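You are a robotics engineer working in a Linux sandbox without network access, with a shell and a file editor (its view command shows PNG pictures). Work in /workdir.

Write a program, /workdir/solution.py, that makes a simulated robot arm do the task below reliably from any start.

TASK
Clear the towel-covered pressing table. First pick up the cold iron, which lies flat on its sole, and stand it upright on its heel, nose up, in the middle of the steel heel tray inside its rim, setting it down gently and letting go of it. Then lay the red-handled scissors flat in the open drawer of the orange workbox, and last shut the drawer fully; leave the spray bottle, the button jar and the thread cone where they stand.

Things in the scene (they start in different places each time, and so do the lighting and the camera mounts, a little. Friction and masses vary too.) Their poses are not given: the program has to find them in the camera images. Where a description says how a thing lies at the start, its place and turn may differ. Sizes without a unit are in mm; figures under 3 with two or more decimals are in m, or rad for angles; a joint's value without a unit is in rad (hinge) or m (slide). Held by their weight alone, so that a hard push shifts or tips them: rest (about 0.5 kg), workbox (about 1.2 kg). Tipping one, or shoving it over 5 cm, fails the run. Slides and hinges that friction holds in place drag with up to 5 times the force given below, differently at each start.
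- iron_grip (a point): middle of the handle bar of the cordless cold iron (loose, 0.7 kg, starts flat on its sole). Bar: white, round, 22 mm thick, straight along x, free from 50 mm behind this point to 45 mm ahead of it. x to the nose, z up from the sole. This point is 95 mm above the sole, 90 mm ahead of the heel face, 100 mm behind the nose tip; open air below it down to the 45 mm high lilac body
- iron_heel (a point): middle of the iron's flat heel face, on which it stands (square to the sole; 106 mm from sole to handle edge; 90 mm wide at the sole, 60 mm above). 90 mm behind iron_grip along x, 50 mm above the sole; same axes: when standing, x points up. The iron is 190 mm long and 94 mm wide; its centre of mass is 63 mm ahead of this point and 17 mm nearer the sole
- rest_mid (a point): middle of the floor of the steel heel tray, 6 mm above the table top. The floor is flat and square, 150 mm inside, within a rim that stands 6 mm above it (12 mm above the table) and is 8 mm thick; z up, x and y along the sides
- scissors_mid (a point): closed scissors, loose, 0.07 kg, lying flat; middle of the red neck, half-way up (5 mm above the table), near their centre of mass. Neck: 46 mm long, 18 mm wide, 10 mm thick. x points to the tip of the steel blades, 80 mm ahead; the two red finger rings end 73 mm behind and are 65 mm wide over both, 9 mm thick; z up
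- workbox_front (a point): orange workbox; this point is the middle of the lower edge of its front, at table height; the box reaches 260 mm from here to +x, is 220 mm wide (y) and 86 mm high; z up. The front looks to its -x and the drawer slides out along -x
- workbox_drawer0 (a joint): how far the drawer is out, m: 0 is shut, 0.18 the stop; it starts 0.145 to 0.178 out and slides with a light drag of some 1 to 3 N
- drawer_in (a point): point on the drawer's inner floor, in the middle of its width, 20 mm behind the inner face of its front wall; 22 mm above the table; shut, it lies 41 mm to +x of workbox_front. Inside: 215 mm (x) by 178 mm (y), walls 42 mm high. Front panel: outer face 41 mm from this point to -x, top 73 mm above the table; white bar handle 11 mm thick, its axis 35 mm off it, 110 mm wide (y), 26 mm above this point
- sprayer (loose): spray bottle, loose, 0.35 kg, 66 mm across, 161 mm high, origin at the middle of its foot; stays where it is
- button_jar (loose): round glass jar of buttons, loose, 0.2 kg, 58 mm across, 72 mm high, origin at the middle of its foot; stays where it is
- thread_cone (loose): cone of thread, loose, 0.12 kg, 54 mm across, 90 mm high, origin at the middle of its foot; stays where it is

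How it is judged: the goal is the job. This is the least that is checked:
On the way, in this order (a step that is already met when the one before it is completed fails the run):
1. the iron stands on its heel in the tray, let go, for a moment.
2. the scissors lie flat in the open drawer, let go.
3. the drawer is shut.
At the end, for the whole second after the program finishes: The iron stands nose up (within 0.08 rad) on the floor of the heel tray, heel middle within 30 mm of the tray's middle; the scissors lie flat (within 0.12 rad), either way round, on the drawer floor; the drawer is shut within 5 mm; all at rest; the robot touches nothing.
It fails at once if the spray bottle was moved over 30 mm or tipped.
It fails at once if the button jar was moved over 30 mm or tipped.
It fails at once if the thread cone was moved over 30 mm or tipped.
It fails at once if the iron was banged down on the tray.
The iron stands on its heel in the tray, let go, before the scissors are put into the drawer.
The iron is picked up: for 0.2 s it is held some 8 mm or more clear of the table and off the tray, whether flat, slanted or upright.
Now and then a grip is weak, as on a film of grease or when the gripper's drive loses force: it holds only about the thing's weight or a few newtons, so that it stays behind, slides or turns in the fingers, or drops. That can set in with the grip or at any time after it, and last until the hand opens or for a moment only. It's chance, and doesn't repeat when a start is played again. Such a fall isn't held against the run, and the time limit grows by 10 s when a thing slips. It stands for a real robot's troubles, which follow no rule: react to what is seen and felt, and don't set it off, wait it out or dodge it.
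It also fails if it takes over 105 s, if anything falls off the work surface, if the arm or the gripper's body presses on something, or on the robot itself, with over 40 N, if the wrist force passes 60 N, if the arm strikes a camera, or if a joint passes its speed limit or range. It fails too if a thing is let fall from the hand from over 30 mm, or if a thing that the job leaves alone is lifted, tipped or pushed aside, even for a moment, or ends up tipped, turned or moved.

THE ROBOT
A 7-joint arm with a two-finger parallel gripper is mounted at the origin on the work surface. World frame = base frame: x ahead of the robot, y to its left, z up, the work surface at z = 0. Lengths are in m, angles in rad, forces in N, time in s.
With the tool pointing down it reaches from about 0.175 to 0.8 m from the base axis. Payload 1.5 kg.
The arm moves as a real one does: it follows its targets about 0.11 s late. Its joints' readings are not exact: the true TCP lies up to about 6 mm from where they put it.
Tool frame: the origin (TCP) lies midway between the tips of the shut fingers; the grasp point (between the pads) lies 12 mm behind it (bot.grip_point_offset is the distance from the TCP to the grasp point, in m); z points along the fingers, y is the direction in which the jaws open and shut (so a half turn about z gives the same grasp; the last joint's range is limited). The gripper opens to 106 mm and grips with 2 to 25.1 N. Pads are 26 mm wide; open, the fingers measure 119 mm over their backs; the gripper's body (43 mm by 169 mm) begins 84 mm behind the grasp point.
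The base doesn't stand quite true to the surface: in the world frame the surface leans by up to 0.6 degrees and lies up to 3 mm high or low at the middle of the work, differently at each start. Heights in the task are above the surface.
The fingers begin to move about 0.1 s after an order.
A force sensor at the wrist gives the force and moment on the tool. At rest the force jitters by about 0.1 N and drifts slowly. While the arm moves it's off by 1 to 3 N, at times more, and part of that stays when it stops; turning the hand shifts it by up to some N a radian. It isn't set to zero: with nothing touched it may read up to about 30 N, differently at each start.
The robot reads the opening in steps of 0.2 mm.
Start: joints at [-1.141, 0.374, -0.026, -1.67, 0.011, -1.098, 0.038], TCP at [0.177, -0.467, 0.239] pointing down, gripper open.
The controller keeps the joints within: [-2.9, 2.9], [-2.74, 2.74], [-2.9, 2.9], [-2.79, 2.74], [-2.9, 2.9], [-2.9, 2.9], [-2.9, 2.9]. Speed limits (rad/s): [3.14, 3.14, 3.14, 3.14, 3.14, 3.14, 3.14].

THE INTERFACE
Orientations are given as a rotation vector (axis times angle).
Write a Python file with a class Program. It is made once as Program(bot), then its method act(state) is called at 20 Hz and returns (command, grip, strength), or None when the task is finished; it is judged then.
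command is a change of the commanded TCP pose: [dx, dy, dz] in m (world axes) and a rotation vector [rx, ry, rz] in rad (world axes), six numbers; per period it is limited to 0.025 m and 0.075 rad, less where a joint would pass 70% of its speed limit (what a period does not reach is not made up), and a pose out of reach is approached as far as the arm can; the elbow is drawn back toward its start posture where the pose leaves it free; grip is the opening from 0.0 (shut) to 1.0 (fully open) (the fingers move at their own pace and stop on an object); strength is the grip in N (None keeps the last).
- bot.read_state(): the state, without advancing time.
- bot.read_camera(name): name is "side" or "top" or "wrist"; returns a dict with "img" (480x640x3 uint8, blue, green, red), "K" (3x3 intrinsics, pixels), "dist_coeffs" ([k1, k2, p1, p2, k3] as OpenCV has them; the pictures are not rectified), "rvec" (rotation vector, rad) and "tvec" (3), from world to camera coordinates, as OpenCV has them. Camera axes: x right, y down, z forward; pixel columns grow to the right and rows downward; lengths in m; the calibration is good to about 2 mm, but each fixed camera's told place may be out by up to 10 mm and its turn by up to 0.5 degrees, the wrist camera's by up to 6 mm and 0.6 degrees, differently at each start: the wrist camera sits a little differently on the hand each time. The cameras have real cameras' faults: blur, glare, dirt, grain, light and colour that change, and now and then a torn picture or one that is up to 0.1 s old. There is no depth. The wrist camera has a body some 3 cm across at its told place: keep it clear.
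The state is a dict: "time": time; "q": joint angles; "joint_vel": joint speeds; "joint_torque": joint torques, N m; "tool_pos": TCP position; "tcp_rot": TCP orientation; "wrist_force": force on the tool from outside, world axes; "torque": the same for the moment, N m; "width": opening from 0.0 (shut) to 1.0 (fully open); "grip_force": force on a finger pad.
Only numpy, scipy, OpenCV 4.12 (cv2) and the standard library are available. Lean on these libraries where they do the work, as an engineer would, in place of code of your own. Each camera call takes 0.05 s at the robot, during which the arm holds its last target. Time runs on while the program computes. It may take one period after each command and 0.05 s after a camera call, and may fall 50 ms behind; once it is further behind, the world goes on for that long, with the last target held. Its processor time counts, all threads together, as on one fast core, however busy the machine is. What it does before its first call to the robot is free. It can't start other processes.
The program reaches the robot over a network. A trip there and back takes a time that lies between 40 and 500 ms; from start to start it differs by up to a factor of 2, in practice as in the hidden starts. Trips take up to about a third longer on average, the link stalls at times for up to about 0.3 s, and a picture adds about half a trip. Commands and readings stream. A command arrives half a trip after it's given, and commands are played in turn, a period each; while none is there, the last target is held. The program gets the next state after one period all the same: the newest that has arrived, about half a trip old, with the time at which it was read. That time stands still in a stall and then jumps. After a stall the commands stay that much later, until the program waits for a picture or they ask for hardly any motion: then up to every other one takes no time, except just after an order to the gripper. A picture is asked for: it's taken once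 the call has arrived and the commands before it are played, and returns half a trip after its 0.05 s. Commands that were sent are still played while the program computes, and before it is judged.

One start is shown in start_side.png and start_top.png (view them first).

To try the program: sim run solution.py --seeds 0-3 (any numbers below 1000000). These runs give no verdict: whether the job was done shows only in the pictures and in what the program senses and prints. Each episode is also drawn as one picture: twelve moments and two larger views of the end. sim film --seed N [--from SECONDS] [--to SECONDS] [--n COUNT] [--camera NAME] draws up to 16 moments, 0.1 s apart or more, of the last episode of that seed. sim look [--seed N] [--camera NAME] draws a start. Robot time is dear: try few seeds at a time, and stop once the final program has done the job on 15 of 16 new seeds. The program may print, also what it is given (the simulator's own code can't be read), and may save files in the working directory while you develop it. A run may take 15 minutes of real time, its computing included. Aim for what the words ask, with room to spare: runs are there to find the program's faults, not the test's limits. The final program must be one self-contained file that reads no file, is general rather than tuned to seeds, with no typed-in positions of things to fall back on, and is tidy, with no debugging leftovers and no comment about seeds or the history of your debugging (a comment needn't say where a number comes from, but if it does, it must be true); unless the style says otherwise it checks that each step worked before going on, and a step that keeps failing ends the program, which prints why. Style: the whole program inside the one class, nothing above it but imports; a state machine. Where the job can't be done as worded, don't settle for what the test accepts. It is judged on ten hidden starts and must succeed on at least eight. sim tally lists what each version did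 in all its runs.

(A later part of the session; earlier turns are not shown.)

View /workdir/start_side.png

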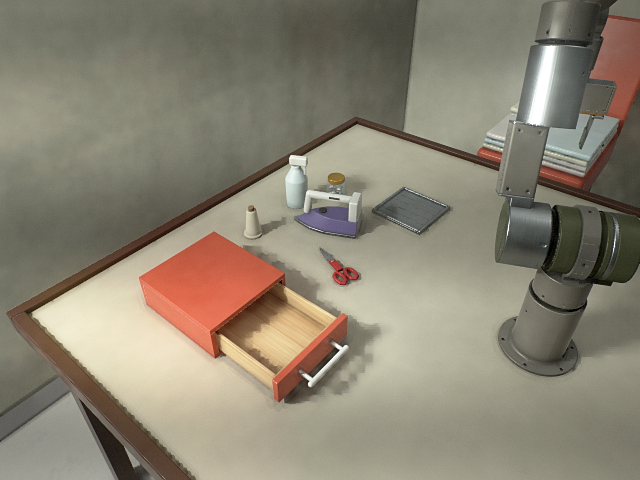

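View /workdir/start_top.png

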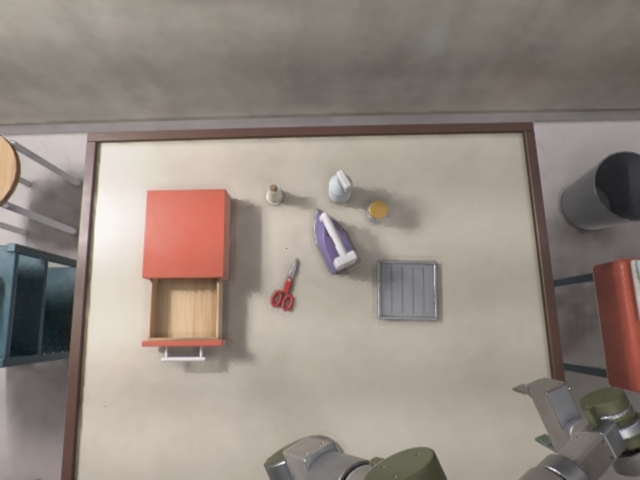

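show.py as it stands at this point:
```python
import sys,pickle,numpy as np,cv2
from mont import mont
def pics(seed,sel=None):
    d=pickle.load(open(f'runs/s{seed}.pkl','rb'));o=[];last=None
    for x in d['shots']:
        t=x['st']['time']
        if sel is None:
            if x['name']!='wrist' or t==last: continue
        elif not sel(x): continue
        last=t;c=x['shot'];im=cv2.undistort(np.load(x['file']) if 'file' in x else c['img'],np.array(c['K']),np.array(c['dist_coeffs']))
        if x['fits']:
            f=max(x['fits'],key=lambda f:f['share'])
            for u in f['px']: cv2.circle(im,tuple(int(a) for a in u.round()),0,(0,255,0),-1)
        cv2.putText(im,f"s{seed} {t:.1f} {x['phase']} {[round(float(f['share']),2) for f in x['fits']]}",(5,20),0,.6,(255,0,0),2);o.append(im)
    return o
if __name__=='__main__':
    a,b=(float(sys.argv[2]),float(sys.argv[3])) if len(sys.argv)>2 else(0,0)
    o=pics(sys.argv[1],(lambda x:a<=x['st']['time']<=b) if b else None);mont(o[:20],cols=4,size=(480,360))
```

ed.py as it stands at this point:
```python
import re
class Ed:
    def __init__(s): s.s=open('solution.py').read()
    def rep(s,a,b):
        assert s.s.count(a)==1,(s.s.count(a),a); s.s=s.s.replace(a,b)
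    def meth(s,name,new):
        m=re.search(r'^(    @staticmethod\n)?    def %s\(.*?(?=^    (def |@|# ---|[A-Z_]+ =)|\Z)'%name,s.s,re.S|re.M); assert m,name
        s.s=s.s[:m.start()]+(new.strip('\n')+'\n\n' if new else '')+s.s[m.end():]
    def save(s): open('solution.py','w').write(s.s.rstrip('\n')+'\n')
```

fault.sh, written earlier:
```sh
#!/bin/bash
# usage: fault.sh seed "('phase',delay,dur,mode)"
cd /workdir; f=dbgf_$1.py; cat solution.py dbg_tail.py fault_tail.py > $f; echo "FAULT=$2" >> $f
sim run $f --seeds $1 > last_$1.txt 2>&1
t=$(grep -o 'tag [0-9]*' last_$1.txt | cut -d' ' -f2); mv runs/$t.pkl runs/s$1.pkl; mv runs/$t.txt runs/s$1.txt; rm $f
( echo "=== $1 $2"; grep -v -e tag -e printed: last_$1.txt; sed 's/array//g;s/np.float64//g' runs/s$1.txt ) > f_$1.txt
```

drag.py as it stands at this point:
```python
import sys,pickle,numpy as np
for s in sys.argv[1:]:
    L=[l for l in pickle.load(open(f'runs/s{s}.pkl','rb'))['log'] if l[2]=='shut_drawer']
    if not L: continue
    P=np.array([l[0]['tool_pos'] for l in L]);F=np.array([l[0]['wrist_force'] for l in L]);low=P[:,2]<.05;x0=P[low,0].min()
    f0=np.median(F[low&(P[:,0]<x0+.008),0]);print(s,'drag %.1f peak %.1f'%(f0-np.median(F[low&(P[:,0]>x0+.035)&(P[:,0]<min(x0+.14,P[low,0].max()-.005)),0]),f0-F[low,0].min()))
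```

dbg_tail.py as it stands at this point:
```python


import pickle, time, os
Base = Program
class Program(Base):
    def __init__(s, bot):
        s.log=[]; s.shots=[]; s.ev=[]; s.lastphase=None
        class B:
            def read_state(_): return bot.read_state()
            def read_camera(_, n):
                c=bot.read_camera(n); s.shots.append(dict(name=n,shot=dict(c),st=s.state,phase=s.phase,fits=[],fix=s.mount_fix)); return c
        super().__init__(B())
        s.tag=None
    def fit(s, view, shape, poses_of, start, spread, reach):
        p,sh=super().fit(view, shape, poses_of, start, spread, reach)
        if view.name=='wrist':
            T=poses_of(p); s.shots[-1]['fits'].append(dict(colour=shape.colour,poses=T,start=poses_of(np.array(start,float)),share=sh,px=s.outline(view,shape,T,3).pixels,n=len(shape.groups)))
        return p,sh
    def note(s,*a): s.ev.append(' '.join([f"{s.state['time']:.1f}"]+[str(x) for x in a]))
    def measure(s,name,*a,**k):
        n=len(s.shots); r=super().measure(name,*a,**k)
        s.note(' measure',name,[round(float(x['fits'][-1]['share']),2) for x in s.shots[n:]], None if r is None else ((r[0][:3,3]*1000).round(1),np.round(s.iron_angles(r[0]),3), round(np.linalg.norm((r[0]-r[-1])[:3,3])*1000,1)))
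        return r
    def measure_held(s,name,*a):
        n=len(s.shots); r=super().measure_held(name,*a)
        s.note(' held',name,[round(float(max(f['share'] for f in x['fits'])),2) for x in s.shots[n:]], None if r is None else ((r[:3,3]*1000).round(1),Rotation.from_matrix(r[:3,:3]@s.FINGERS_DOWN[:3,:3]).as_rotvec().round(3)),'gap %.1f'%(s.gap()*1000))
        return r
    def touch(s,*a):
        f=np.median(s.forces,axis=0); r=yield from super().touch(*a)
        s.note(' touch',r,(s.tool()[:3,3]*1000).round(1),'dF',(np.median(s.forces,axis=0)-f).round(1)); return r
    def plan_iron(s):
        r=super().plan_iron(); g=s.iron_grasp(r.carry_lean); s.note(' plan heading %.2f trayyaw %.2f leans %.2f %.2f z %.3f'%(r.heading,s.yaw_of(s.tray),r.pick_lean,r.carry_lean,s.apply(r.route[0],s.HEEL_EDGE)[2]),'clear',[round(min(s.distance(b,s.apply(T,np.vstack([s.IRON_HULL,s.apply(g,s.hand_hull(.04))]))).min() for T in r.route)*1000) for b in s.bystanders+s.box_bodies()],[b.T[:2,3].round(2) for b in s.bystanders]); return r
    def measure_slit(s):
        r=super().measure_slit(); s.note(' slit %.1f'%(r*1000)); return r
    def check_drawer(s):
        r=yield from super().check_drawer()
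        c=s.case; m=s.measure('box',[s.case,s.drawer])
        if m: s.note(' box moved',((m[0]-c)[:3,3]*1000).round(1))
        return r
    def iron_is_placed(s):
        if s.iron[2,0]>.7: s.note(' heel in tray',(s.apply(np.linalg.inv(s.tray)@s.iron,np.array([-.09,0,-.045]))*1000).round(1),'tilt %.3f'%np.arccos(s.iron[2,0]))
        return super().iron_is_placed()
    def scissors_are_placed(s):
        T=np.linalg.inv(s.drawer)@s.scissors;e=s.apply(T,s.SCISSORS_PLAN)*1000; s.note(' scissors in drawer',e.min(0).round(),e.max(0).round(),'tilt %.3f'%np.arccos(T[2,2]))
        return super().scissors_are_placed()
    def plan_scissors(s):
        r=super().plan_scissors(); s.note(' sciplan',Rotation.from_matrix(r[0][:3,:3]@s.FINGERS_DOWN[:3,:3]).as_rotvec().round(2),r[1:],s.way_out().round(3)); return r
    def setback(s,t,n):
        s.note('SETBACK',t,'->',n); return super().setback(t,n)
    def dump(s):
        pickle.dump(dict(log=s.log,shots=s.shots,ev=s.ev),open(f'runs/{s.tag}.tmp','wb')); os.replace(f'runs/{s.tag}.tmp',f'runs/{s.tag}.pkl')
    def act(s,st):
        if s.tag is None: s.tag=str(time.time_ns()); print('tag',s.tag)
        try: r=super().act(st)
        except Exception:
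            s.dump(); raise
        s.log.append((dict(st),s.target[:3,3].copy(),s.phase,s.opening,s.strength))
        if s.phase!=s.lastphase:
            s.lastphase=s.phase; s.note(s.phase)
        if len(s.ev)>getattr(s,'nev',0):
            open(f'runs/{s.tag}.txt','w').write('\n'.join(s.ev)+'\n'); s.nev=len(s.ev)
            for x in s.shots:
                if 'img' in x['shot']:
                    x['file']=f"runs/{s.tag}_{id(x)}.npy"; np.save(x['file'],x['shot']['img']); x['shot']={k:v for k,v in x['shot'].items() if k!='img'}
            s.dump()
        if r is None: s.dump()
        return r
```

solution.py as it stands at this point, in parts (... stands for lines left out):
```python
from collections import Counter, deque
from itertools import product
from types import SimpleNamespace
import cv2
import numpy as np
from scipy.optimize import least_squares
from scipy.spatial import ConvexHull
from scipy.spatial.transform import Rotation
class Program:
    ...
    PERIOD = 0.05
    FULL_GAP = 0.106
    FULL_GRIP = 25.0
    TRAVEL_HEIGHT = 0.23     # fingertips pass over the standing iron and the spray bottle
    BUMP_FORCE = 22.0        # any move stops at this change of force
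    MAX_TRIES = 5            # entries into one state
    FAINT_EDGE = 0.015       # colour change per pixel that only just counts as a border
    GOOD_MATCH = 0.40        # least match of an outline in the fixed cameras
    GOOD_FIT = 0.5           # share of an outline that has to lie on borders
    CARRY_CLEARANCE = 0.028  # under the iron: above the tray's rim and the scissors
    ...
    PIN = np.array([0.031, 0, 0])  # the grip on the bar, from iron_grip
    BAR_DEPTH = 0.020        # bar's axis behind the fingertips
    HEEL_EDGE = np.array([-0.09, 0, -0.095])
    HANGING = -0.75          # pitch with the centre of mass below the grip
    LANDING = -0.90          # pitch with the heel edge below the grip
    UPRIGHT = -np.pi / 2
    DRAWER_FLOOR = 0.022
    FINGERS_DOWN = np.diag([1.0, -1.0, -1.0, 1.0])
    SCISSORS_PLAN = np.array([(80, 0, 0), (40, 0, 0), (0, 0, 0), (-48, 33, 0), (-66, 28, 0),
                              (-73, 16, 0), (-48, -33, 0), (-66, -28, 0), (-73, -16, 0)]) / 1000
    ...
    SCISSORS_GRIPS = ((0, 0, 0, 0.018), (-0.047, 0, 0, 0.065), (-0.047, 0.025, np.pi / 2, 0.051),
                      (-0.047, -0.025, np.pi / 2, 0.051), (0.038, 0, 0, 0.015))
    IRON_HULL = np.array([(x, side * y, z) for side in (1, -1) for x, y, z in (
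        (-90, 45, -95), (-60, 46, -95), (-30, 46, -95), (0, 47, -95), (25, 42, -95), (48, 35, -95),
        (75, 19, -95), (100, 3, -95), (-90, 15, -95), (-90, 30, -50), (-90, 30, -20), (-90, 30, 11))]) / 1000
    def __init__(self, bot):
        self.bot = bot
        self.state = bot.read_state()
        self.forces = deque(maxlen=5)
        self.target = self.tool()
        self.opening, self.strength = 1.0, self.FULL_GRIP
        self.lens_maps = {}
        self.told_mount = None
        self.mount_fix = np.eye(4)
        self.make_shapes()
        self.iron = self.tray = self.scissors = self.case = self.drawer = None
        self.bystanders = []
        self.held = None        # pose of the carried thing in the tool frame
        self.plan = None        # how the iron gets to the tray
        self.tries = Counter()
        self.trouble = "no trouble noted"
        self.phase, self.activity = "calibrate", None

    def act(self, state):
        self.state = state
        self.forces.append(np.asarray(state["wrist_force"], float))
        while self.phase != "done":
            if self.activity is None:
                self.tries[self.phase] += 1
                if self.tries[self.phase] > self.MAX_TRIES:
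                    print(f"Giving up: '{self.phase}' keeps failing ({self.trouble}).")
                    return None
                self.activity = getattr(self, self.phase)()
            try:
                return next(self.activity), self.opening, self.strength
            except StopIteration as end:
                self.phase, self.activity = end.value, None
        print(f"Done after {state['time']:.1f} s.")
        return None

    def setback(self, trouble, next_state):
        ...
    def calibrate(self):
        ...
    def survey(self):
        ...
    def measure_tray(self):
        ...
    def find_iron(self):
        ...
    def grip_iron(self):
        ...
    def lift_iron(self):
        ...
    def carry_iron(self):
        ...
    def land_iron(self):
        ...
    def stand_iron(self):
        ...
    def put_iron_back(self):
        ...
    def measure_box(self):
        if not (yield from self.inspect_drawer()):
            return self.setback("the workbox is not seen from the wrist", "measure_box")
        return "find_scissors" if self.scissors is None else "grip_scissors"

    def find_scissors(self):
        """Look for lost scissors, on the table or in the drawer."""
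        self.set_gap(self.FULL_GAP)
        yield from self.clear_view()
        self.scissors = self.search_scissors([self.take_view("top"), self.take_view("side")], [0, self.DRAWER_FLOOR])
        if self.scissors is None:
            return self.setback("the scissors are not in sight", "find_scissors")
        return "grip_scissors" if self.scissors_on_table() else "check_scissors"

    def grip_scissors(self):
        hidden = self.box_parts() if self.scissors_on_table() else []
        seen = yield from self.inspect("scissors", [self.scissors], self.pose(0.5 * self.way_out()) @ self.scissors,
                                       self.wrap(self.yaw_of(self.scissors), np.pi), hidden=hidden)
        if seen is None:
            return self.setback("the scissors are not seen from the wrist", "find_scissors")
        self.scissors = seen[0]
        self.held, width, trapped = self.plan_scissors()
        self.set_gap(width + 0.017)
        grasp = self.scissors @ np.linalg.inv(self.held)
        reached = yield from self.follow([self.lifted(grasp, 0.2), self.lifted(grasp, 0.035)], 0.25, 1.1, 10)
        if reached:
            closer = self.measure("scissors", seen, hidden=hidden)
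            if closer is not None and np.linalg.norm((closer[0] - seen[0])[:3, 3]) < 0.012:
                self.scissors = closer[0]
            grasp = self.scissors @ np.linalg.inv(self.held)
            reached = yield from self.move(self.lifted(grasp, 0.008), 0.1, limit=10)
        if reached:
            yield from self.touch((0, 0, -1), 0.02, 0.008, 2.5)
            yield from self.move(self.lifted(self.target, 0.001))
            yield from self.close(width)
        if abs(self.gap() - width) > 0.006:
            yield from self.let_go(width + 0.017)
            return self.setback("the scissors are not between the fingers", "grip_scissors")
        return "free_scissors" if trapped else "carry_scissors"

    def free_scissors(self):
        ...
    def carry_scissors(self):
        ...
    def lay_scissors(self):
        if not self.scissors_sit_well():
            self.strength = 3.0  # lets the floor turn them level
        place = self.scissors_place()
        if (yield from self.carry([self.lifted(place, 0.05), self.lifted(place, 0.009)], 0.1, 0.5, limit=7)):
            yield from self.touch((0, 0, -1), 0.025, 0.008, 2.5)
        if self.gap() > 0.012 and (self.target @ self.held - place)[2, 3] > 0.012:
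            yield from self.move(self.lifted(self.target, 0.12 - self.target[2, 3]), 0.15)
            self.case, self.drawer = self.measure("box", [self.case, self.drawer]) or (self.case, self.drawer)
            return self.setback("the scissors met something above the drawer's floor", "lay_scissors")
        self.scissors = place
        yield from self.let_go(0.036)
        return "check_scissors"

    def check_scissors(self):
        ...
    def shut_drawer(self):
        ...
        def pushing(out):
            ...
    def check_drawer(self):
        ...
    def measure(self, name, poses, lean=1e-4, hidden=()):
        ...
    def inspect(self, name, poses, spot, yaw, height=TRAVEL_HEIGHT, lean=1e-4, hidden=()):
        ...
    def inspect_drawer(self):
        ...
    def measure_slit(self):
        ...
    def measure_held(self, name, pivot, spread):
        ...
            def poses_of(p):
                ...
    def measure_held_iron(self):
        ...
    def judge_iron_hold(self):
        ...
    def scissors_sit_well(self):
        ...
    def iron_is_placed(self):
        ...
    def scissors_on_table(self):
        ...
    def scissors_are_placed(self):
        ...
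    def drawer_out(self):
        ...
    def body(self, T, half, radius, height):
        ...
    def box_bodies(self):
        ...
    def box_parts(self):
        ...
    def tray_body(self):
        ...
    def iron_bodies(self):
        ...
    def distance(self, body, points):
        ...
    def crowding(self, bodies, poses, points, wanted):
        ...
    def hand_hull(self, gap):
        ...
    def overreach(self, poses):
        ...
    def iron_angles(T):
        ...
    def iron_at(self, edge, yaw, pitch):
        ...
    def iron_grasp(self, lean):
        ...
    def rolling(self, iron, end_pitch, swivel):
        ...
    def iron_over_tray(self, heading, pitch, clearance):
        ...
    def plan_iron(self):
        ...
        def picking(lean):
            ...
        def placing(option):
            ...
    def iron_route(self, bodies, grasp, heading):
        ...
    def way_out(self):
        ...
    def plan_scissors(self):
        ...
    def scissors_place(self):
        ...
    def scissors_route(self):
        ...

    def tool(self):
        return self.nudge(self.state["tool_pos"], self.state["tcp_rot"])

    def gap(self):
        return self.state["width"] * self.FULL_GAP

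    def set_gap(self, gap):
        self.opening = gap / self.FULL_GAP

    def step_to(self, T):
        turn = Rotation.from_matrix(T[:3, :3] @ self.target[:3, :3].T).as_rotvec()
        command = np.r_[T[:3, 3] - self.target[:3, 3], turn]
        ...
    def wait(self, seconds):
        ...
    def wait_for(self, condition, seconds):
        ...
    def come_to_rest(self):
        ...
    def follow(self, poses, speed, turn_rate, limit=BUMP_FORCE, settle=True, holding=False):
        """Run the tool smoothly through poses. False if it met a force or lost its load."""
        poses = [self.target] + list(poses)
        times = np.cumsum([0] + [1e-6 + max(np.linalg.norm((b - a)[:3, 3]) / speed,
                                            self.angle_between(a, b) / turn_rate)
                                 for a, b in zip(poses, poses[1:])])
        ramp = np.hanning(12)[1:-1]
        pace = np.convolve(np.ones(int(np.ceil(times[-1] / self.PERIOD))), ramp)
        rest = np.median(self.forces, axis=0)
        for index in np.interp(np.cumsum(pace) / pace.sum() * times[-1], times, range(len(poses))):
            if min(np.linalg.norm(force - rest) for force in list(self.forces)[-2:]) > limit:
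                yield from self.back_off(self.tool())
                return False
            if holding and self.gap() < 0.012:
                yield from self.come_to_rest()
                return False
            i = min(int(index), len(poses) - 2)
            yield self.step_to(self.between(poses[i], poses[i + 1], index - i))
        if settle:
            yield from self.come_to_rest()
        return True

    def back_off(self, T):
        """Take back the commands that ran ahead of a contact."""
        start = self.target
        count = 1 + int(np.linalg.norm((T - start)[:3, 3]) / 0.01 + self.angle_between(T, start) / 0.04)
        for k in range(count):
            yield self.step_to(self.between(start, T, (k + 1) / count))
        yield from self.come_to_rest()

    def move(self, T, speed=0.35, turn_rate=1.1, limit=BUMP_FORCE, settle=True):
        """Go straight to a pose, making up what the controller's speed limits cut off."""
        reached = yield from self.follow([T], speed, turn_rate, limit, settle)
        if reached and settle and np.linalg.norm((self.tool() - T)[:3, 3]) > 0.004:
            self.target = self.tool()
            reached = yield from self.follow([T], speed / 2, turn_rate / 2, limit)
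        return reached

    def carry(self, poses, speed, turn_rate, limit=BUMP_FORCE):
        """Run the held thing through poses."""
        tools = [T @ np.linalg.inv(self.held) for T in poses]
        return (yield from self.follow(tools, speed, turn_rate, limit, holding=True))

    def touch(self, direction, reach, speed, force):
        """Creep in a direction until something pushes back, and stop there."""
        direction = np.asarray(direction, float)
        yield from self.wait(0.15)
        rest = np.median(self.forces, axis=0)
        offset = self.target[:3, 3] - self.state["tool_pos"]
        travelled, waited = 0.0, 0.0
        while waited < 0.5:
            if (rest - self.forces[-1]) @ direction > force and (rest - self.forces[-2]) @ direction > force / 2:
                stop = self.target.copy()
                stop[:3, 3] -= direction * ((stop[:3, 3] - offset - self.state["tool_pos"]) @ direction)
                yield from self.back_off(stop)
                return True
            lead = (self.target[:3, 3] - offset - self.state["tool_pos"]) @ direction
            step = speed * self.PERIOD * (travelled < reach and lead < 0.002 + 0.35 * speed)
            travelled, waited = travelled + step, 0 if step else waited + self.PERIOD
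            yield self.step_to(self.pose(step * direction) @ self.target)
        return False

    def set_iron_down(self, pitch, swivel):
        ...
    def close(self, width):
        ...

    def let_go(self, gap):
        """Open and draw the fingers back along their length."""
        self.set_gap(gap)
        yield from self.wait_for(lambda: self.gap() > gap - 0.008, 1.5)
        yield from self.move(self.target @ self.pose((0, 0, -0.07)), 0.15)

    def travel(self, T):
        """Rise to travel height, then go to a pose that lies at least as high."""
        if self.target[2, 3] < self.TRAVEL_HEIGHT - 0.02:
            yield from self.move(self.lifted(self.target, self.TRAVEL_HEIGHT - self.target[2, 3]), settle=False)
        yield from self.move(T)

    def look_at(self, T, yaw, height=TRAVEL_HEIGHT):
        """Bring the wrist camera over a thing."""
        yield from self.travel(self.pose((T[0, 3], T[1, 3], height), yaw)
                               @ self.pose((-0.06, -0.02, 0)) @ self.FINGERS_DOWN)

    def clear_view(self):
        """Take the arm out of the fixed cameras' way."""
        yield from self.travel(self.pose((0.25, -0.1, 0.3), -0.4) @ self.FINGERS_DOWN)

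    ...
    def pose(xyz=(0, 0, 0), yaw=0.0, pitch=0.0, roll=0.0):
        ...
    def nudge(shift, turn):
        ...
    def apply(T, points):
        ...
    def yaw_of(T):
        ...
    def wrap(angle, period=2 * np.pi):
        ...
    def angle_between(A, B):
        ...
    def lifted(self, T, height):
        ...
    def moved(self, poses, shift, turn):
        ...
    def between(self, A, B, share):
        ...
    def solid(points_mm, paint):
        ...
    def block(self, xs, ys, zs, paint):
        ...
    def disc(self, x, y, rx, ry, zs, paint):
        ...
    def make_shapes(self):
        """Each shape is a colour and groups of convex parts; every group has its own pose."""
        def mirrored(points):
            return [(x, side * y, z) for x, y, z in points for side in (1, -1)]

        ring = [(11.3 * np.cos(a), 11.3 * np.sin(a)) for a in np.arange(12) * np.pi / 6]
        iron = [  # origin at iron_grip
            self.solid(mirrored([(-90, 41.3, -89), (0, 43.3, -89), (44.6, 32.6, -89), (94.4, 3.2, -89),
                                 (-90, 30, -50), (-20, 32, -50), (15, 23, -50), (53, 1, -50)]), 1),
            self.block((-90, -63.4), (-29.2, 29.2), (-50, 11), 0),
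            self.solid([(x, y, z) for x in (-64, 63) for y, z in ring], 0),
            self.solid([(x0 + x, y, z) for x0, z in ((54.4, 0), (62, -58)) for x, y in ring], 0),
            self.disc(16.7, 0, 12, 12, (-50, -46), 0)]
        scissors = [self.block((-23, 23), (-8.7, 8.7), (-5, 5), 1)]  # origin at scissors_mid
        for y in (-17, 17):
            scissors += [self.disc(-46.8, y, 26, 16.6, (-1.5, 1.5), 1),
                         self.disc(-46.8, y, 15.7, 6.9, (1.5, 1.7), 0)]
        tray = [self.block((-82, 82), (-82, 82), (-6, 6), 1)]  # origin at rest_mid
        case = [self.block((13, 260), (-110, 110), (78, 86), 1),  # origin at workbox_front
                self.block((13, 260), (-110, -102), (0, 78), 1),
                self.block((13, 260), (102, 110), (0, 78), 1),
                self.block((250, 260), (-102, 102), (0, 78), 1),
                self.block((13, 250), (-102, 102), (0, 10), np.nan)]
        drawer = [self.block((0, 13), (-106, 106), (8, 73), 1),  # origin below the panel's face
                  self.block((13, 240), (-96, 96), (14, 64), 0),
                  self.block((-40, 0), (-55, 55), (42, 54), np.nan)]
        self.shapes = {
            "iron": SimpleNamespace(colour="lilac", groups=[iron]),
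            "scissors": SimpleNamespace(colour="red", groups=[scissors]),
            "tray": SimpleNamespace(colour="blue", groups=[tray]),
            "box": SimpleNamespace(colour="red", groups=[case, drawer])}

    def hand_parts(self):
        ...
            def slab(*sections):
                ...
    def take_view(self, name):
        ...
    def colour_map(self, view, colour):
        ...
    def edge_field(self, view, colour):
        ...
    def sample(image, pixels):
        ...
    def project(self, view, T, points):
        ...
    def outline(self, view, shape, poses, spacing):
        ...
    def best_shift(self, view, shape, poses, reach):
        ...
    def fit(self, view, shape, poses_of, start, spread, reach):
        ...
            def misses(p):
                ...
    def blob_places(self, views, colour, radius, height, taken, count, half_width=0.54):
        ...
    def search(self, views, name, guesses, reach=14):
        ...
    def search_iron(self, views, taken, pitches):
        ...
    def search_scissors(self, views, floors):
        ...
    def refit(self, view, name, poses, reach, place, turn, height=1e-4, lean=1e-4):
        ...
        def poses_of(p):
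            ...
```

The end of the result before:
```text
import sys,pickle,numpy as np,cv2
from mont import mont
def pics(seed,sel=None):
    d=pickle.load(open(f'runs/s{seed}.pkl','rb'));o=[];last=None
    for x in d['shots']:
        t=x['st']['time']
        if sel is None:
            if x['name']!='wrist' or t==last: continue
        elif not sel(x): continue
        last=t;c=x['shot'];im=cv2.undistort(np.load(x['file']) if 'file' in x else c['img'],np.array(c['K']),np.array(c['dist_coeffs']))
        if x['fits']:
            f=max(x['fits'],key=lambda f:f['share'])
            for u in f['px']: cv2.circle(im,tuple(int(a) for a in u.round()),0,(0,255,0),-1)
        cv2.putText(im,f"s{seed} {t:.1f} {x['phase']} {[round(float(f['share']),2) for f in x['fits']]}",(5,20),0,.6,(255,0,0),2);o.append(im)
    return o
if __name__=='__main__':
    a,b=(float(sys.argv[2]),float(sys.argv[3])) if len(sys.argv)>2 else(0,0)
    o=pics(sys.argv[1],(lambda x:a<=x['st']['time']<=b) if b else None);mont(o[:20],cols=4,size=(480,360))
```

```bash
cd /workdir && python3 - <<'E'
import cv2,numpy as np
from show import pics
o=pics(147,lambda x:57<x['st']['time']<62)
a=o[0][100:340,160:480]; b=o[2][200:440,180:500]
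cv2.imwrite('m.png',np.hstack([cv2.resize(x,None,fx=2.5,fy=2.5,interpolation=cv2.INTER_CUBIC) for x in (a,b)]))
E
```

View /workdir/m.png

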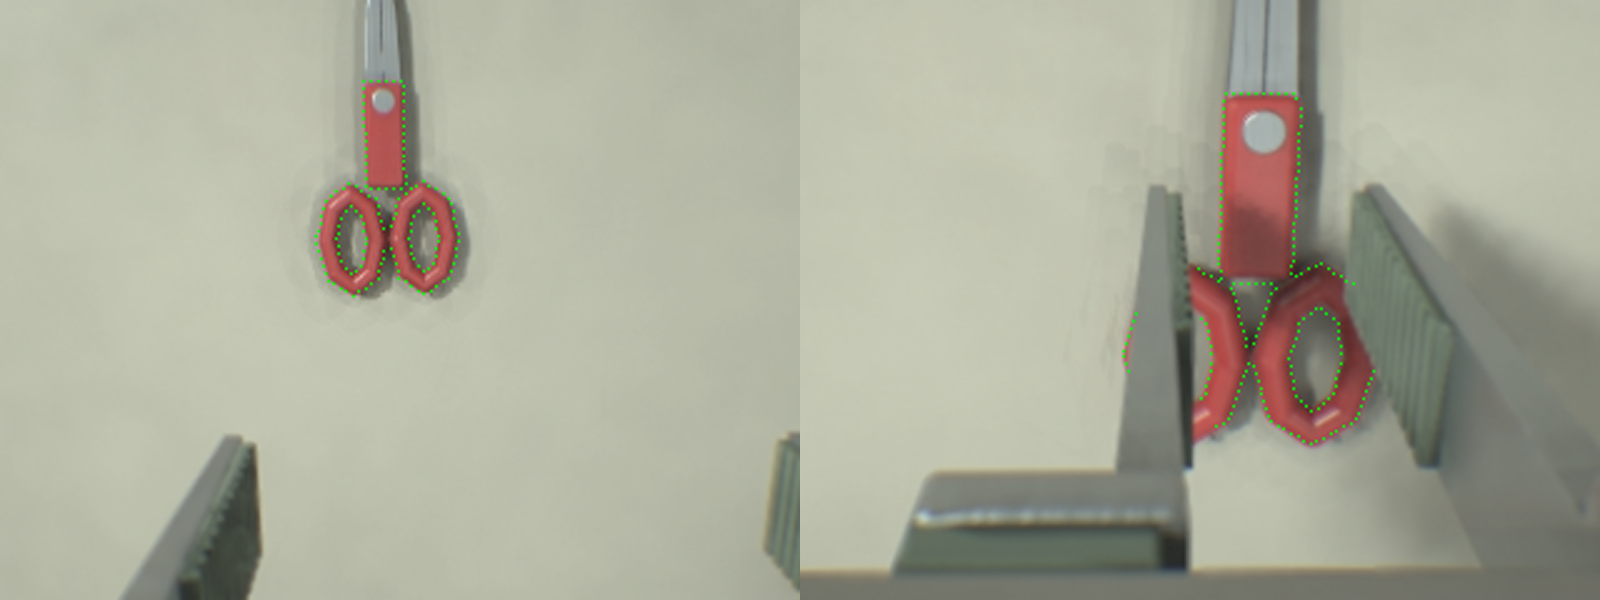

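```bash
cd /workdir && cat > cal_sc.py <<'E'
import pickle,re,numpy as np,cv2,sys
from types import SimpleNamespace as NS
from scipy.optimize import minimize
exec(open('solution.py').read())
cv2.setNumThreads(1)
data=[]
def mk(d,x):
    class B:
        def read_state(_): return x['st']
        def read_camera(_,n): return dict(x['shot'],img=np.load(x['file']))
    p=Program(B()); 
    x0=d['shots'][0]; p.told_mount=p.nudge(np.ravel(x0['shot']['tvec']),np.ravel(x0['shot']['rvec']))@p.nudge(x0['st']['tool_pos'],x0['st']['tcp_rot']); p.mount_fix=x['fix']
    return p,p.take_view('wrist')
for s in (101,110,129,132,147,160,161,173):
    d=pickle.load(open(f'runs/s{s}.pkl','rb'));t=open(f'runs/s{s}.txt').read()
    m=re.search(r'sciplan.*?\n([\d.]+)  touch True \[(.*?)\]',t,re.S); tt=float(m[1]);z=float(m[2].split()[2])/1000+0.0055
    xs=[x for x in d['shots'] if x['phase']=='grip_scissors' and x['st']['time']<tt and x['fits']]
    for x in (xs[0],xs[-1]):
        p,v=mk(d,x);T=x['fits'][-1]['poses'][0].copy()
        c=np.linalg.inv(v.T)[:3,3];T[:3,3]=c+(T[:3,3]-c)*(z-c[2])/(T[2,3]-c[2])
        data.append((s,p,v,T,z))
def shape(p,q):
    x0,x1,w,cx,cy,rx,ry,ix,iy,h=q
    sc=[p.block((x0,x1),(-w,w),(-5,5),1)]
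    for y in(-cy,cy): sc+=[p.disc(cx,y,rx,ry,(-h,h),1),p.disc(cx,y,ix,iy,(h,h+.2),0)]
    return NS(colour='red',groups=[sc])
def score(q):
    tot=0
    for s,p,v,T,z in data:
        line=p.outline(v,shape(p,q),[T],2)
        st=np.arange(-4,4.01,.25);prof=p.sample(p.colour_map(v,'red'),line.pixels[:,None]+st[:,None]*line.normals[:,None])
        sl=prof[:,8:]-prof[:,:-8];w=np.maximum(sl-0.6*sl.max(1,keepdims=True),0)+1e-9
        off=(w*st[4:-4]).sum(1)/w.sum(1)
        n=line.normals;A=np.c_[n,(n[:,0]*(line.pixels[:,1]-line.pixels[:,1].mean())-n[:,1]*(line.pixels[:,0]-line.pixels[:,0].mean()))]
        r=off-A@np.linalg.lstsq(A,off,rcond=None)[0]
        tot+=np.mean(np.log1p((r/.7)**2))
    return tot/len(data)
def report(q):
    o=[]
    for s,p,v,T,z in data:
        p.shapes['scissors']=shape(p,q);T0=T.copy();T0[2,3]=z
        r,sh=p.refit(v,'scissors',[T0],30,.02,.1,.02,1e-4);o.append((round(1000*(r[0][2,3]-z),1),round(sh,2)))
    print([tuple(map(float,a)) for a in o])
def recentre(q):
    for i,(s,p,v,T,z) in enumerate(data):
        p.shapes['scissors']=shape(p,q);data[i]=(s,p,v,p.refit(v,'scissors',[T],30,.02,.1,1e-5,1e-4)[0][0],z)
q=np.array([-23,23,8.7,-46.8,17,26,16.6,15.7,6.9,1.5]);report(q)
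for it in range(3):
    recentre(q)
    free=[0,2,3,4,5,6,7,8]
    def full(a): r=q.copy();r[free]=a;return r
    r=minimize(lambda a:score(full(a)),q[free],method='Nelder-Mead',options=dict(maxfev=350,initial_simplex=np.vstack([q[free],q[free]+.7*np.eye(8)])))
    q=full(r.x);print(q.round(2),r.fun);report(q)
E
time python3 cal_sc.py
```

```text
[(-10.7, 1.0), (-8.7, 0.95), (-9.2, 0.99), (-9.7, 0.95), (-10.8, 0.99), (-9.7, 0.96), (-9.6, 1.0), (-8.8, 0.82), (-14.7, 1.0), (-13.9, 0.91), (-13.1, 0.94), (-8.9, 0.95), (-10.0, 1.0), (-8.6, 0.93), (-9.5, 1.0), (-7.4, 0.93)]
[-21.74  23.     8.19 -45.31  16.35  25.05  15.98  15.11   6.66   1.5 ] 0.3664992831733084
[(2.0, 1.0), (-2.8, 0.88), (2.9, 0.99), (-4.0, 0.9), (1.6, 0.99), (-4.3, 0.95), (2.9, 1.0), (-3.2, 0.79), (-2.1, 1.0), (-8.0, 0.9), (-0.4, 0.93), (-3.0, 0.91), (2.3, 1.0), (-2.9, 0.9), (2.8, 0.99), (-1.5, 0.87)]
[-19.72  23.     8.22 -43.41  16.36  24.99  16.04  15.2    6.7    1.5 ] 0.3598567842843747
[(4.6, 1.0), (-1.0, 0.97), (5.7, 0.99), (-1.6, 0.97), (4.1, 0.99), (-1.4, 0.99), (5.7, 0.99), (-0.4, 0.85), (0.6, 0.99), (-5.5, 0.94), (2.4, 0.95), (-1.4, 0.98), (5.4, 1.0), (-0.4, 0.97), (5.5, 0.99), (0.5, 0.96)]
[-19.55  23.     8.23 -43.29  16.42  25.05  15.99  15.46   6.72   1.5 ] 0.3797225181688634
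[(4.1, 0.99), (-1.1, 0.98), (5.3, 0.99), (-1.7, 0.98), (4.0, 0.98), (-1.4, 0.99), (5.2, 0.99), (-0.1, 0.86), (0.2, 0.99), (-5.6, 0.93), (1.7, 0.94), (-1.3, 0.98), (4.8, 0.99), (-0.5, 0.95), (5.0, 0.99), (0.5, 0.96)]

real	1m2.448s
user	1m2.564s
sys	0m0.400s
```

```bash
cd /workdir && cp solution.py sol_v10.py && python3 - <<'E'
from ed import Ed
e=Ed()
e.rep('''        scissors = [self.block((-23, 23), (-8.7, 8.7), (-5, 5), 1)]  # origin at scissors_mid
        for y in (-17, 17):
            scissors += [self.disc(-46.8, y, 26, 16.6, (-1.5, 1.5), 1),
                         self.disc(-46.8, y, 15.7, 6.9, (1.5, 1.7), 0)]
''','''        scissors = [self.block((-22, 20.6), (-8.2, 8.2), (-5, 5), 1)]  # origin at scissors_mid
        for y in (-16.4, 16.4):
            scissors += [self.disc(-45.7, y, 25, 16, (-1.5, 1.5), 1),
                         self.disc(-45.7, y, 15.3, 6.7, (1.5, 1.7), 0)]
''')
e.rep('''        self.forces = deque(maxlen=5)
''','''        self.forces, self.trail = deque(maxlen=5), deque(maxlen=5)  # the latest readings
        self.unloaded = np.asarray(self.state["wrist_force"], float)  # force with an empty hand
''')
e.rep('''        self.forces.append(np.asarray(state["wrist_force"], float))
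''','''        self.forces.append(np.asarray(state["wrist_force"], float))
        self.trail.append(self.tool())
''')
e.rep('''    def set_gap(self, gap):''','''    def force(self):
        return np.median(self.forces, axis=0)

    def load(self, force):
        return np.linalg.norm(force - self.unloaded)

    def set_gap(self, gap):''')
e.rep('''        rest = np.median(self.forces, axis=0)
        for index in''','''        rest = self.force()
        for index in''')
e.rep('''            if min(np.linalg.norm(force - rest) for force in list(self.forces)[-2:]) > limit:
                yield from self.back_off(self.tool())
''','''            if all(np.linalg.norm(force - rest) > limit and self.load(force) > self.load(rest)
                   for force in list(self.forces)[-2:]):
                yield from self.back_off(self.trail[0])
''')
e.rep('''        rest = np.median(self.forces, axis=0)
        offset''','''        rest = self.force()
        offset''')
e.meth('move','''
    def move(self, T, speed=0.35, turn_rate=1.1, limit=BUMP_FORCE, settle=True):
        """Go straight to a pose and, in free air, make up what the controller's limits cut off."""
        reached = yield from self.follow([T], speed, turn_rate, limit, settle)
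        if reached and settle and self.load(self.force()) < 3 and np.linalg.norm((self.tool() - T)[:3, 3]) > 0.004:
            self.target = self.tool()
            reached = yield from self.follow([T], speed / 2, turn_rate / 2, limit)
        return reached
''')
e.meth('travel','''
    def travel(self, T):
        """Take the empty hand up to travel height and to a pose; there, take fresh references."""
        if self.target[2, 3] < self.TRAVEL_HEIGHT - 0.02:
            yield from self.move(self.lifted(self.target, self.TRAVEL_HEIGHT - self.target[2, 3]), settle=False)
        if (yield from self.move(T)):
            self.unloaded = self.force()
            if np.linalg.norm((self.tool() - T)[:3, 3]) > 0.002:
                self.target = self.tool()
''')
e.rep('''        reached = yield from self.follow([self.lifted(grasp, 0.2), self.lifted(grasp, 0.035)], 0.25, 1.1, 10)
        if reached:
            closer = self.measure("scissors", seen, hidden=hidden)''','''        if (yield from self.follow([self.lifted(grasp, 0.2), self.lifted(grasp, 0.035)], 0.25, 1.1, 10)):
            closer = self.measure("scissors", seen, hidden=hidden)''')
e.rep('''            reached = yield from self.move(self.lifted(grasp, 0.008), 0.1, limit=10)
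        if reached:
            yield from self.touch((0, 0, -1), 0.02, 0.008, 2.5)
''','''            yield from self.move(self.lifted(grasp, 0.009), 0.1, limit=10)
            yield from self.touch((0, 0, -1), 0.025, 0.009, 2.5)
''')
e.rep('''        if (yield from self.carry([self.lifted(place, 0.05), self.lifted(place, 0.009)], 0.1, 0.5, limit=7)):
            yield from self.touch((0, 0, -1), 0.025, 0.008, 2.5)
''','''        yield from self.carry([self.lifted(place, 0.05), self.lifted(place, 0.009)], 0.1, 0.5, limit=7)
        if self.gap() > 0.012:
            yield from self.touch((0, 0, -1), 0.025, 0.009, 2.5)
''')
e.save()
E
cat >> dbg_tail.py <<'E'
    def back_off(s,T):
        if np.linalg.norm((T-s.target)[:3,3])>0.007: s.note(' SETBACK? backoff',((T-s.target)[:3,3]*1000).round(1))
        return (yield from super().back_off(T))
E
sed -i 's/f=np.median(s.forces,axis=0); r=yield from super().touch(\*a)/f=np.median(s.forces,axis=0); p0=s.tool()[:3,3]; r=yield from super().touch(*a)/; s/round(1)); return r\(.*\)$/round(1)); return r\1/' dbg_tail.py
python3 - <<'E'
s=open('/workdir/dbg_tail.py').read()
s=s.replace("'dF',(np.median(s.forces,axis=0)-f).round(1))","'dF',(np.median(s.forces,axis=0)-f).round(1),'went %.1f'%(1000*np.linalg.norm(s.tool()[:3,3]-p0)))")
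open('/workdir/dbg_tail.py','w').write(s)
E
./fault.sh 147 "('carry_iron',1.5,0.05,3.0)" & cd /workdir; ./fault.sh 162 "('carry_scissors',0.0,0.9,-1)" & ./fault.sh 163 "('carry_iron',3.0,99,3.0)" & ./fault.sh 164 "('carry_scissors',3.1,0.5,-1)" & wait; cat f_147.txt f_162.txt f_163.txt f_164.txt | grep -v -e slit -e "measure box" | cut -c1-200
```

```text
=== 147 ('carry_iron',1.5,0.05,3.0)
seed 147: ran (70.97 s, 1.64 s of it while the program computed)
  peaks (forces smoothed over 0.04 s; joint_speed as a share of its limit): {'wrist_N': 16.35, 'joint_speed': 0.35}
    Done after 67.8 s.
seed 147 drawn, picture: /workdir/pics/film_67_147.png
1 run
0.0 calibrate
0.3 measure_tray
4.1  measure tray [0.99, 0.98] (([ 511. , -441.8,   -3.3]), ([-0.445,  0.   ]), (0.0))
4.1 grip_iron
8.5  measure iron [0.89, 0.9] (([651.6, 192.1,  94.1]), ([ 0.206, -0.011]), (0.0))
8.5  plan heading -1.90 trayyaw -0.45 leans 0.15 0.65 z 0.026 clear [63, 43, 62, 51, 163, 212, 80] [([ 0.69, -0.14]), ([0.74, 0.03]), ([0.76, 0.13])]
12.5 lift_iron
15.2  held iron [0.86] (([-25.3,  -0.7,  -2.3]), ([ 0.003,  0.713, -0.   ])) gap 21.0
15.2 carry_iron
16.7 FAULT starts
16.7 FAULT ends
21.3  held iron [0.91] (([-28.6,  -0.8,  -0.1]), ([ 0.015,  0.547, -0.004])) gap 21.3
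21.3 land_iron
24.8  touch True [ 481.8 -524.6  137.3] dF [-1.7 -0.3  9.7] went 7.5
24.8  held iron [0.94] (([-28.5,  -0.8,  -0.1]), ([ 0.017,  0.544, -0.004])) gap 21.3
24.8 stand_iron
31.3  measure iron [0.88, 0.88] (([ 524.7, -403.3,   89.1]), ([-1.886, -1.559]), (0.0))
31.3  heel in tray [ 1.1 -3.   1.9] tilt 0.012
31.3 measure_box
36.0 grip_scissors
39.0  measure scissors [0.98, 0.98] (([530.5, -28. ,   5.8]), ([0.137, 0.   ]), (0.0))
39.0  sciplan [ 0. -0.  0.] (0.018, False) [0. 0. 0.]
41.5  measure scissors [0.93, 0.92] (([530.9, -29.9,   1.1]), ([0.136, 0.   ]), (0.0))
44.4  touch True [531.  -29.6   1. ] dF [-0.5  0.2  3.9] went 4.5
45.7 carry_scissors
46.6  held scissors [0.9] (([ 1.1, -1.1, -2.9]), ([-0.007,  0.064, -0.013])) gap 17.9
50.0  held scissors [0.93] (([ 1.2, -0.8, -2.6]), ([ 0.   ,  0.046, -0.011])) gap 17.9
50.0 lay_scissors
53.0  touch True [471.8 420.2  22.6] dF [-1.1 -0.5  3.7] went 6.7
54.7 check_scissors
57.2  measure scissors [0.98, 0.98] (([472.2, 424.7,  26.7]), ([0.814, 0.014]), (0.0))
57.2  scissors in drawer [ 47. -60.  28.] [164.  69.  30.] tilt 0.018
57.2 shut_drawer
65.1  touch True [482.7 415.5  16.2] dF [-3.4 -2.1  1.2] went 10.6
65.7 check_drawer
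67.8  box moved [-0.4 -1.2  0.4]
67.8 done
=== 162 ('carry_scissors',0.0,0.9,-1)
seed 162: ran (81.42 s, 3.25 s of it while the program computed)
  peaks (forces smoothed over 0.04 s; joint_speed as a share of its limit): {'wrist_N': 19.73, 'joint_speed': 0.41}
    45.0 s, carry_scissors: the scissors slipped out of the fingers
    Done after 78.8 s.
seed 162 drawn, picture: /workdir/pics/film_68_162.png
1 run
0.0 calibrate
0.3 measure_tray
5.3  measure tray [0.98, 0.98] (([ 5.684e+02, -3.921e+02, -3.000e-01]), ([-0.172,  0.   ]), (0.0))
5.3 grip_iron
8.9  measure iron [0.87, 0.88] (([498.5,   8.3,  94.5]), ([ 0.233, -0.007]), (0.0))
8.9  plan heading -1.75 trayyaw -0.17 leans 0.45 0.65 z 0.027 clear [160, 148, 152, 282, 279, 333, 284] [([ 0.77, -0.14]), ([ 0.76, -0.01]), ([0.72, 0.09])]
12.3 lift_iron
14.7  held iron [0.86] (([-23.9,  -0.4,  -4.2]), ([-0.005,  0.623,  0.005])) gap 21.5
14.7 carry_iron
19.6  held iron [0.9] (([-24.6,  -0.2,  -2. ]), ([-0.003,  0.633,  0.004])) gap 21.5
19.6 land_iron
22.3  touch True [ 558.1 -452.8  138.1] dF [-0.3  0.5  4.9] went 7.8
22.3  held iron [0.9] (([-24.8,  -0. ,  -2. ]), ([-0.007,  0.63 ,  0.001])) gap 21.5
22.3 stand_iron
28.0  measure iron [0.8, 0.8] (([ 575.2, -350.6,   89.9]), ([-1.735, -1.566]), (0.0))
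28.0  heel in tray [-2.  -2.5  0. ] tilt 0.021
28.0 measure_box
32.8 grip_scissors
36.1  measure scissors [0.98, 0.98] (([ 477.6, -213.7,    7.3]), ([-0.676,  0.   ]), (0.0))
36.1  sciplan [-0. -0. -0.] (0.018, False) [0. 0. 0.]
38.4  measure scissors [0.99, 0.99] (([ 477.3, -213.5,    5.3]), ([-0.673, -0.   ]), (0.0))
41.8  touch True [ 477.5 -213.5   -0.8] dF [-1.4  1.5  8.2] went 10.8
43.0 carry_scissors
43.0 FAULT starts
44.0  held scissors [0.78] (([ 3.8, -1.9,  1.6]), ([-0.014,  0.152, -0.017])) gap 24.1
44.0 FAULT ends
45.0 SETBACK the scissors slipped out of the fingers -> find_scissors
45.0 find_scissors
47.6 grip_scissors
49.7  measure scissors [0.98, 0.98] (([ 477.9, -213.7,    7.3]), ([-0.677,  0.   ]), (0.0))
49.7  sciplan [-0. -0. -0.] (0.018, False) [0. 0. 0.]
52.0  measure scissors [0.99, 1.0] (([ 477.6, -213.4,    5.3]), ([-0.675,  0.   ]), (0.0))
55.2  touch True [ 477.9 -213.4   -0.8] dF [-0.4  0.8  5.9] went 10.5
56.3 carry_scissors
57.1  held scissors [1.0] (([-0.6, -0.2, -4.5]), ([-0.002, -0.019,  0.002])) gap 17.9
61.3  held scissors [0.89] (([-0.6, -0. , -3.6]), ([-0.008, -0.02 , -0.002])) gap 17.9
61.3 lay_scissors
64.9  touch True [505.4 428.9  19.8] dF [-1.4 -0.8  5.7] went 11.9
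66.4 check_scissors
69.2  measure scissors [0.98, 0.98] (([506.6, 428.7,  30.6]), ([-0.938,  0.019]), (0.0))
69.2  scissors in drawer [ 44. -68.  28.] [151.  67.  32.] tilt 0.021
69.2 shut_drawer
76.2  touch True [504.5 431.2  19.2] dF [-3.7 -1.4  0.7] went 8.9
76.9 check_drawer
78.8  box moved [-0.4 -0.7 -1. ]
78.8 done
=== 163 ('carry_iron',3.0,99,3.0)
seed 163: ran (82.64 s, 2.29 s of it while the program computed)
  peaks (forces smoothed over 0.04 s; joint_speed as a share of its limit): {'wrist_N': 10.64, 'joint_speed': 0.39}
    17.2 s, carry_iron: the iron turned 0.04 rad and slid 13 mm in the fingers
    19.8 s, put_iron_back: the iron slipped out of the fingers
    Done after 80.1 s.
seed 163 drawn, picture: /workdir/pics/film_69_163.png
1 run
0.0 calibrate
0.3 measure_tray
3.8  measure tray [0.99, 0.99] (([ 565.8, -316.5,    1.9]), ([0.087, 0.   ]), (0.0))
3.8 grip_iron
6.9  measure iron [0.87, 0.89] (([ 563.2, -135.6,   96.8]), ([ 0.264, -0.001]), (0.0))
6.9  plan heading -1.50 trayyaw 0.09 leans 0.15 0.65 z 0.030 clear [134, 123, 238, 421, 457, 510, 436] [([ 0.78, -0.16]), ([ 0.76, -0.03]), ([0.72, 0.13])]
10.2 lift_iron
12.7  held iron [0.9] (([-22.7,  -0.6,  -2.1]), ([0.007, 0.622, 0.004])) gap 21.5
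12.7 carry_iron
15.7 FAULT starts
17.2  held iron [0.93] (([-25.2,  -0.7,   9.5]), ([0.008, 0.579, 0.005])) gap 21.8
17.2 SETBACK the iron turned 0.04 rad and slid 13 mm in the fingers -> put_iron_back
17.2 put_iron_back
19.8 SETBACK the iron slipped out of the fingers -> find_iron
19.8 find_iron
19.8 FAULT ends
25.3  measure tray [0.95, 0.96] (([ 565.9, -316.1,    2.3]), ([0.087, 0.   ]), (0.0))
25.3 grip_iron
28.1  measure iron [0.71, 0.69] (([ 557.4, -250.6,   92.6]), ([-1.556, -1.51 ]), (0.0))
28.1  heel in tray [-6.1 26.7 -2.2] tilt 0.061
28.1  plan heading -1.50 trayyaw 0.09 leans 0.65 0.65 z 0.025 clear [177, 242, 380, 590, 623, 677, 606] [([ 0.78, -0.16]), ([ 0.76, -0.03]), ([0.72, 0.13])]
31.7 lift_iron
34.8  held iron [0.91] (([-24.8,  -0.4, -11.4]), ([-0.008,  0.523,  0.002])) gap 21.2
34.8 carry_iron
36.6  held iron [0.94] (([-27.7,  -0.6, -14.5]), ([0.017, 0.35 , 0.001])) gap 21.3
36.6 land_iron
39.9  touch True [ 570.7 -408.2  133.7] dF [-0.  -0.   6.4] went 8.2
39.9  held iron [0.95] (([-27.7,  -0.6, -15. ]), ([0.017, 0.335, 0.001])) gap 21.3
39.9 stand_iron
46.7  measure iron [0.95, 0.95] (([ 560.7, -267. ,   90.9]), ([-1.458, -1.57 ]), (0.0))
46.7  heel in tray [-0.9  4.4 -1.4] tilt 0.013
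46.7 measure_box
50.9 grip_scissors
52.9  measure scissors [0.98, 0.98] (([564.8, 144. ,   8.3]), ([-0.242,  0.   ]), (0.0))
52.9  sciplan [ 0. -0.  0.] (0.018, False) [0. 0. 0.]
55.1  measure scissors [0.96, 0.98] (([565.1, 143. ,   7.1]), ([-0.237,  0.   ]), (0.0))
58.3  touch True [564.2 142.6   0.6] dF [-1.4  0.4  6. ] went 11.0
59.4 carry_scissors
60.2  held scissors [0.84] (([-0.2, -0.1, -3.7]), ([ 0.006, -0.021,  0.006])) gap 17.7
62.8  held scissors [0.89] (([ 0.1,  0. , -3.9]), ([-0.001, -0.05 ,  0.007])) gap 17.7
62.8 lay_scissors
66.0  touch True [474.7 437.2  22.8] dF [-0.9 -0.7  3.9] went 11.1
67.5 check_scissors
70.0  measure scissors [0.99, 0.99] (([475.5, 437.2,  32.8]), ([-0.887,  0.033]), (0.0))
70.0  scissors in drawer [ 46. -64.  28.] [163.  64.  33.] tilt 0.048
70.0 shut_drawer
77.6  touch True [485.9 440.6  21.4] dF [-3.4 -1.7  0.8] went 11.0
78.3 check_drawer
80.1  box moved [-0.2 -0.9 -0.2]
80.1 done
=== 164 ('carry_scissors',3.1,0.5,-1)
seed 164: ran (57.02 s, 1.82 s of it while the program computed)
  peaks (forces smoothed over 0.04 s; joint_speed as a share of its limit): {'wrist_N': 13.54, 'joint_speed': 0.48}
    Done after 54.4 s.
seed 164 drawn, picture: /workdir/pics/film_70_164.png
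1 run
0.0 calibrate
0.3 measure_tray
4.5  measure tray [0.98, 0.97] (([ 429.5, -361.3,    2.8]), ([1.209, 0.   ]), (0.0))
4.5 grip_iron
6.5  measure iron [0.98, 0.97] (([ 543.7, -167. ,   98.7]), ([-0.556, -0.01 ]), (0.0))
6.5  plan heading -1.90 trayyaw 1.21 leans 0.45 0.65 z 0.031 clear [113, 202, 239, 290, 259, 313, 269] [([ 0.72, -0.17]), ([0.77, 0.01]), ([0.71, 0.12])]
9.9 lift_iron
12.3  held iron [0.95] (([-23.8,  -0.5,  -2.6]), ([-0.012,  0.631,  0.008])) gap 21.5
12.3 carry_iron
15.2  held iron [0.92] (([-23.9,  -0.3,  -2.4]), ([-0.016,  0.618,  0.007])) gap 21.5
15.2 land_iron
17.5  touch True [ 409.4 -422.3  141.3] dF [-0.6  1.1  5.9] went 7.7
17.5  held iron [0.93] (([-24. ,  -0.2,  -2.4]), ([-0.019,  0.613,  0.005])) gap 21.5
17.5 stand_iron
23.4  measure iron [0.95, 0.9] (([ 443.7, -319.4,   94.1]), ([-1.875, -1.562]), (0.0))
23.4  heel in tray [ 0.  -0.3  1. ] tilt 0.011
23.4 measure_box
27.4 grip_scissors
29.7  measure scissors [0.99, 0.99] (([559.6, -13. ,   8.8]), ([-0.482,  0.   ]), (0.0))
29.7  sciplan [ 0. -0.  0.] (0.018, False) [0. 0. 0.]
31.9  measure scissors [0.99, 0.99] (([559.4, -13.5,   7.7]), ([-0.479,  0.   ]), (0.0))
35.0  touch True [559.8 -13.5   2. ] dF [-2.2  0.9  8.8] went 9.8
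36.1 carry_scissors
36.8  held scissors [0.89] (([-0.5, -0. , -4.3]), ([-0.008,  0.005,  0.001])) gap 17.7
39.2 FAULT starts
39.5  held scissors [0.33, 0.36, 0.36] None gap 22.9
39.5 lay_scissors
40.3 FAULT ends
42.5 check_scissors
44.8  measure scissors [1.0, 1.0] (([505.9, 308.4,  33.5]), ([-0.802,  0.022]), (0.0))
44.8  scissors in drawer [ 48. -62.  28.] [169.  63.  33.] tilt 0.051
44.8 shut_drawer
51.9  touch True [515.  312.5  22.4] dF [-4.1 -1.   1.2] went 9.6
52.6 check_drawer
54.4  box moved [-0.4 -0.8 -0.6]
54.4 done
```

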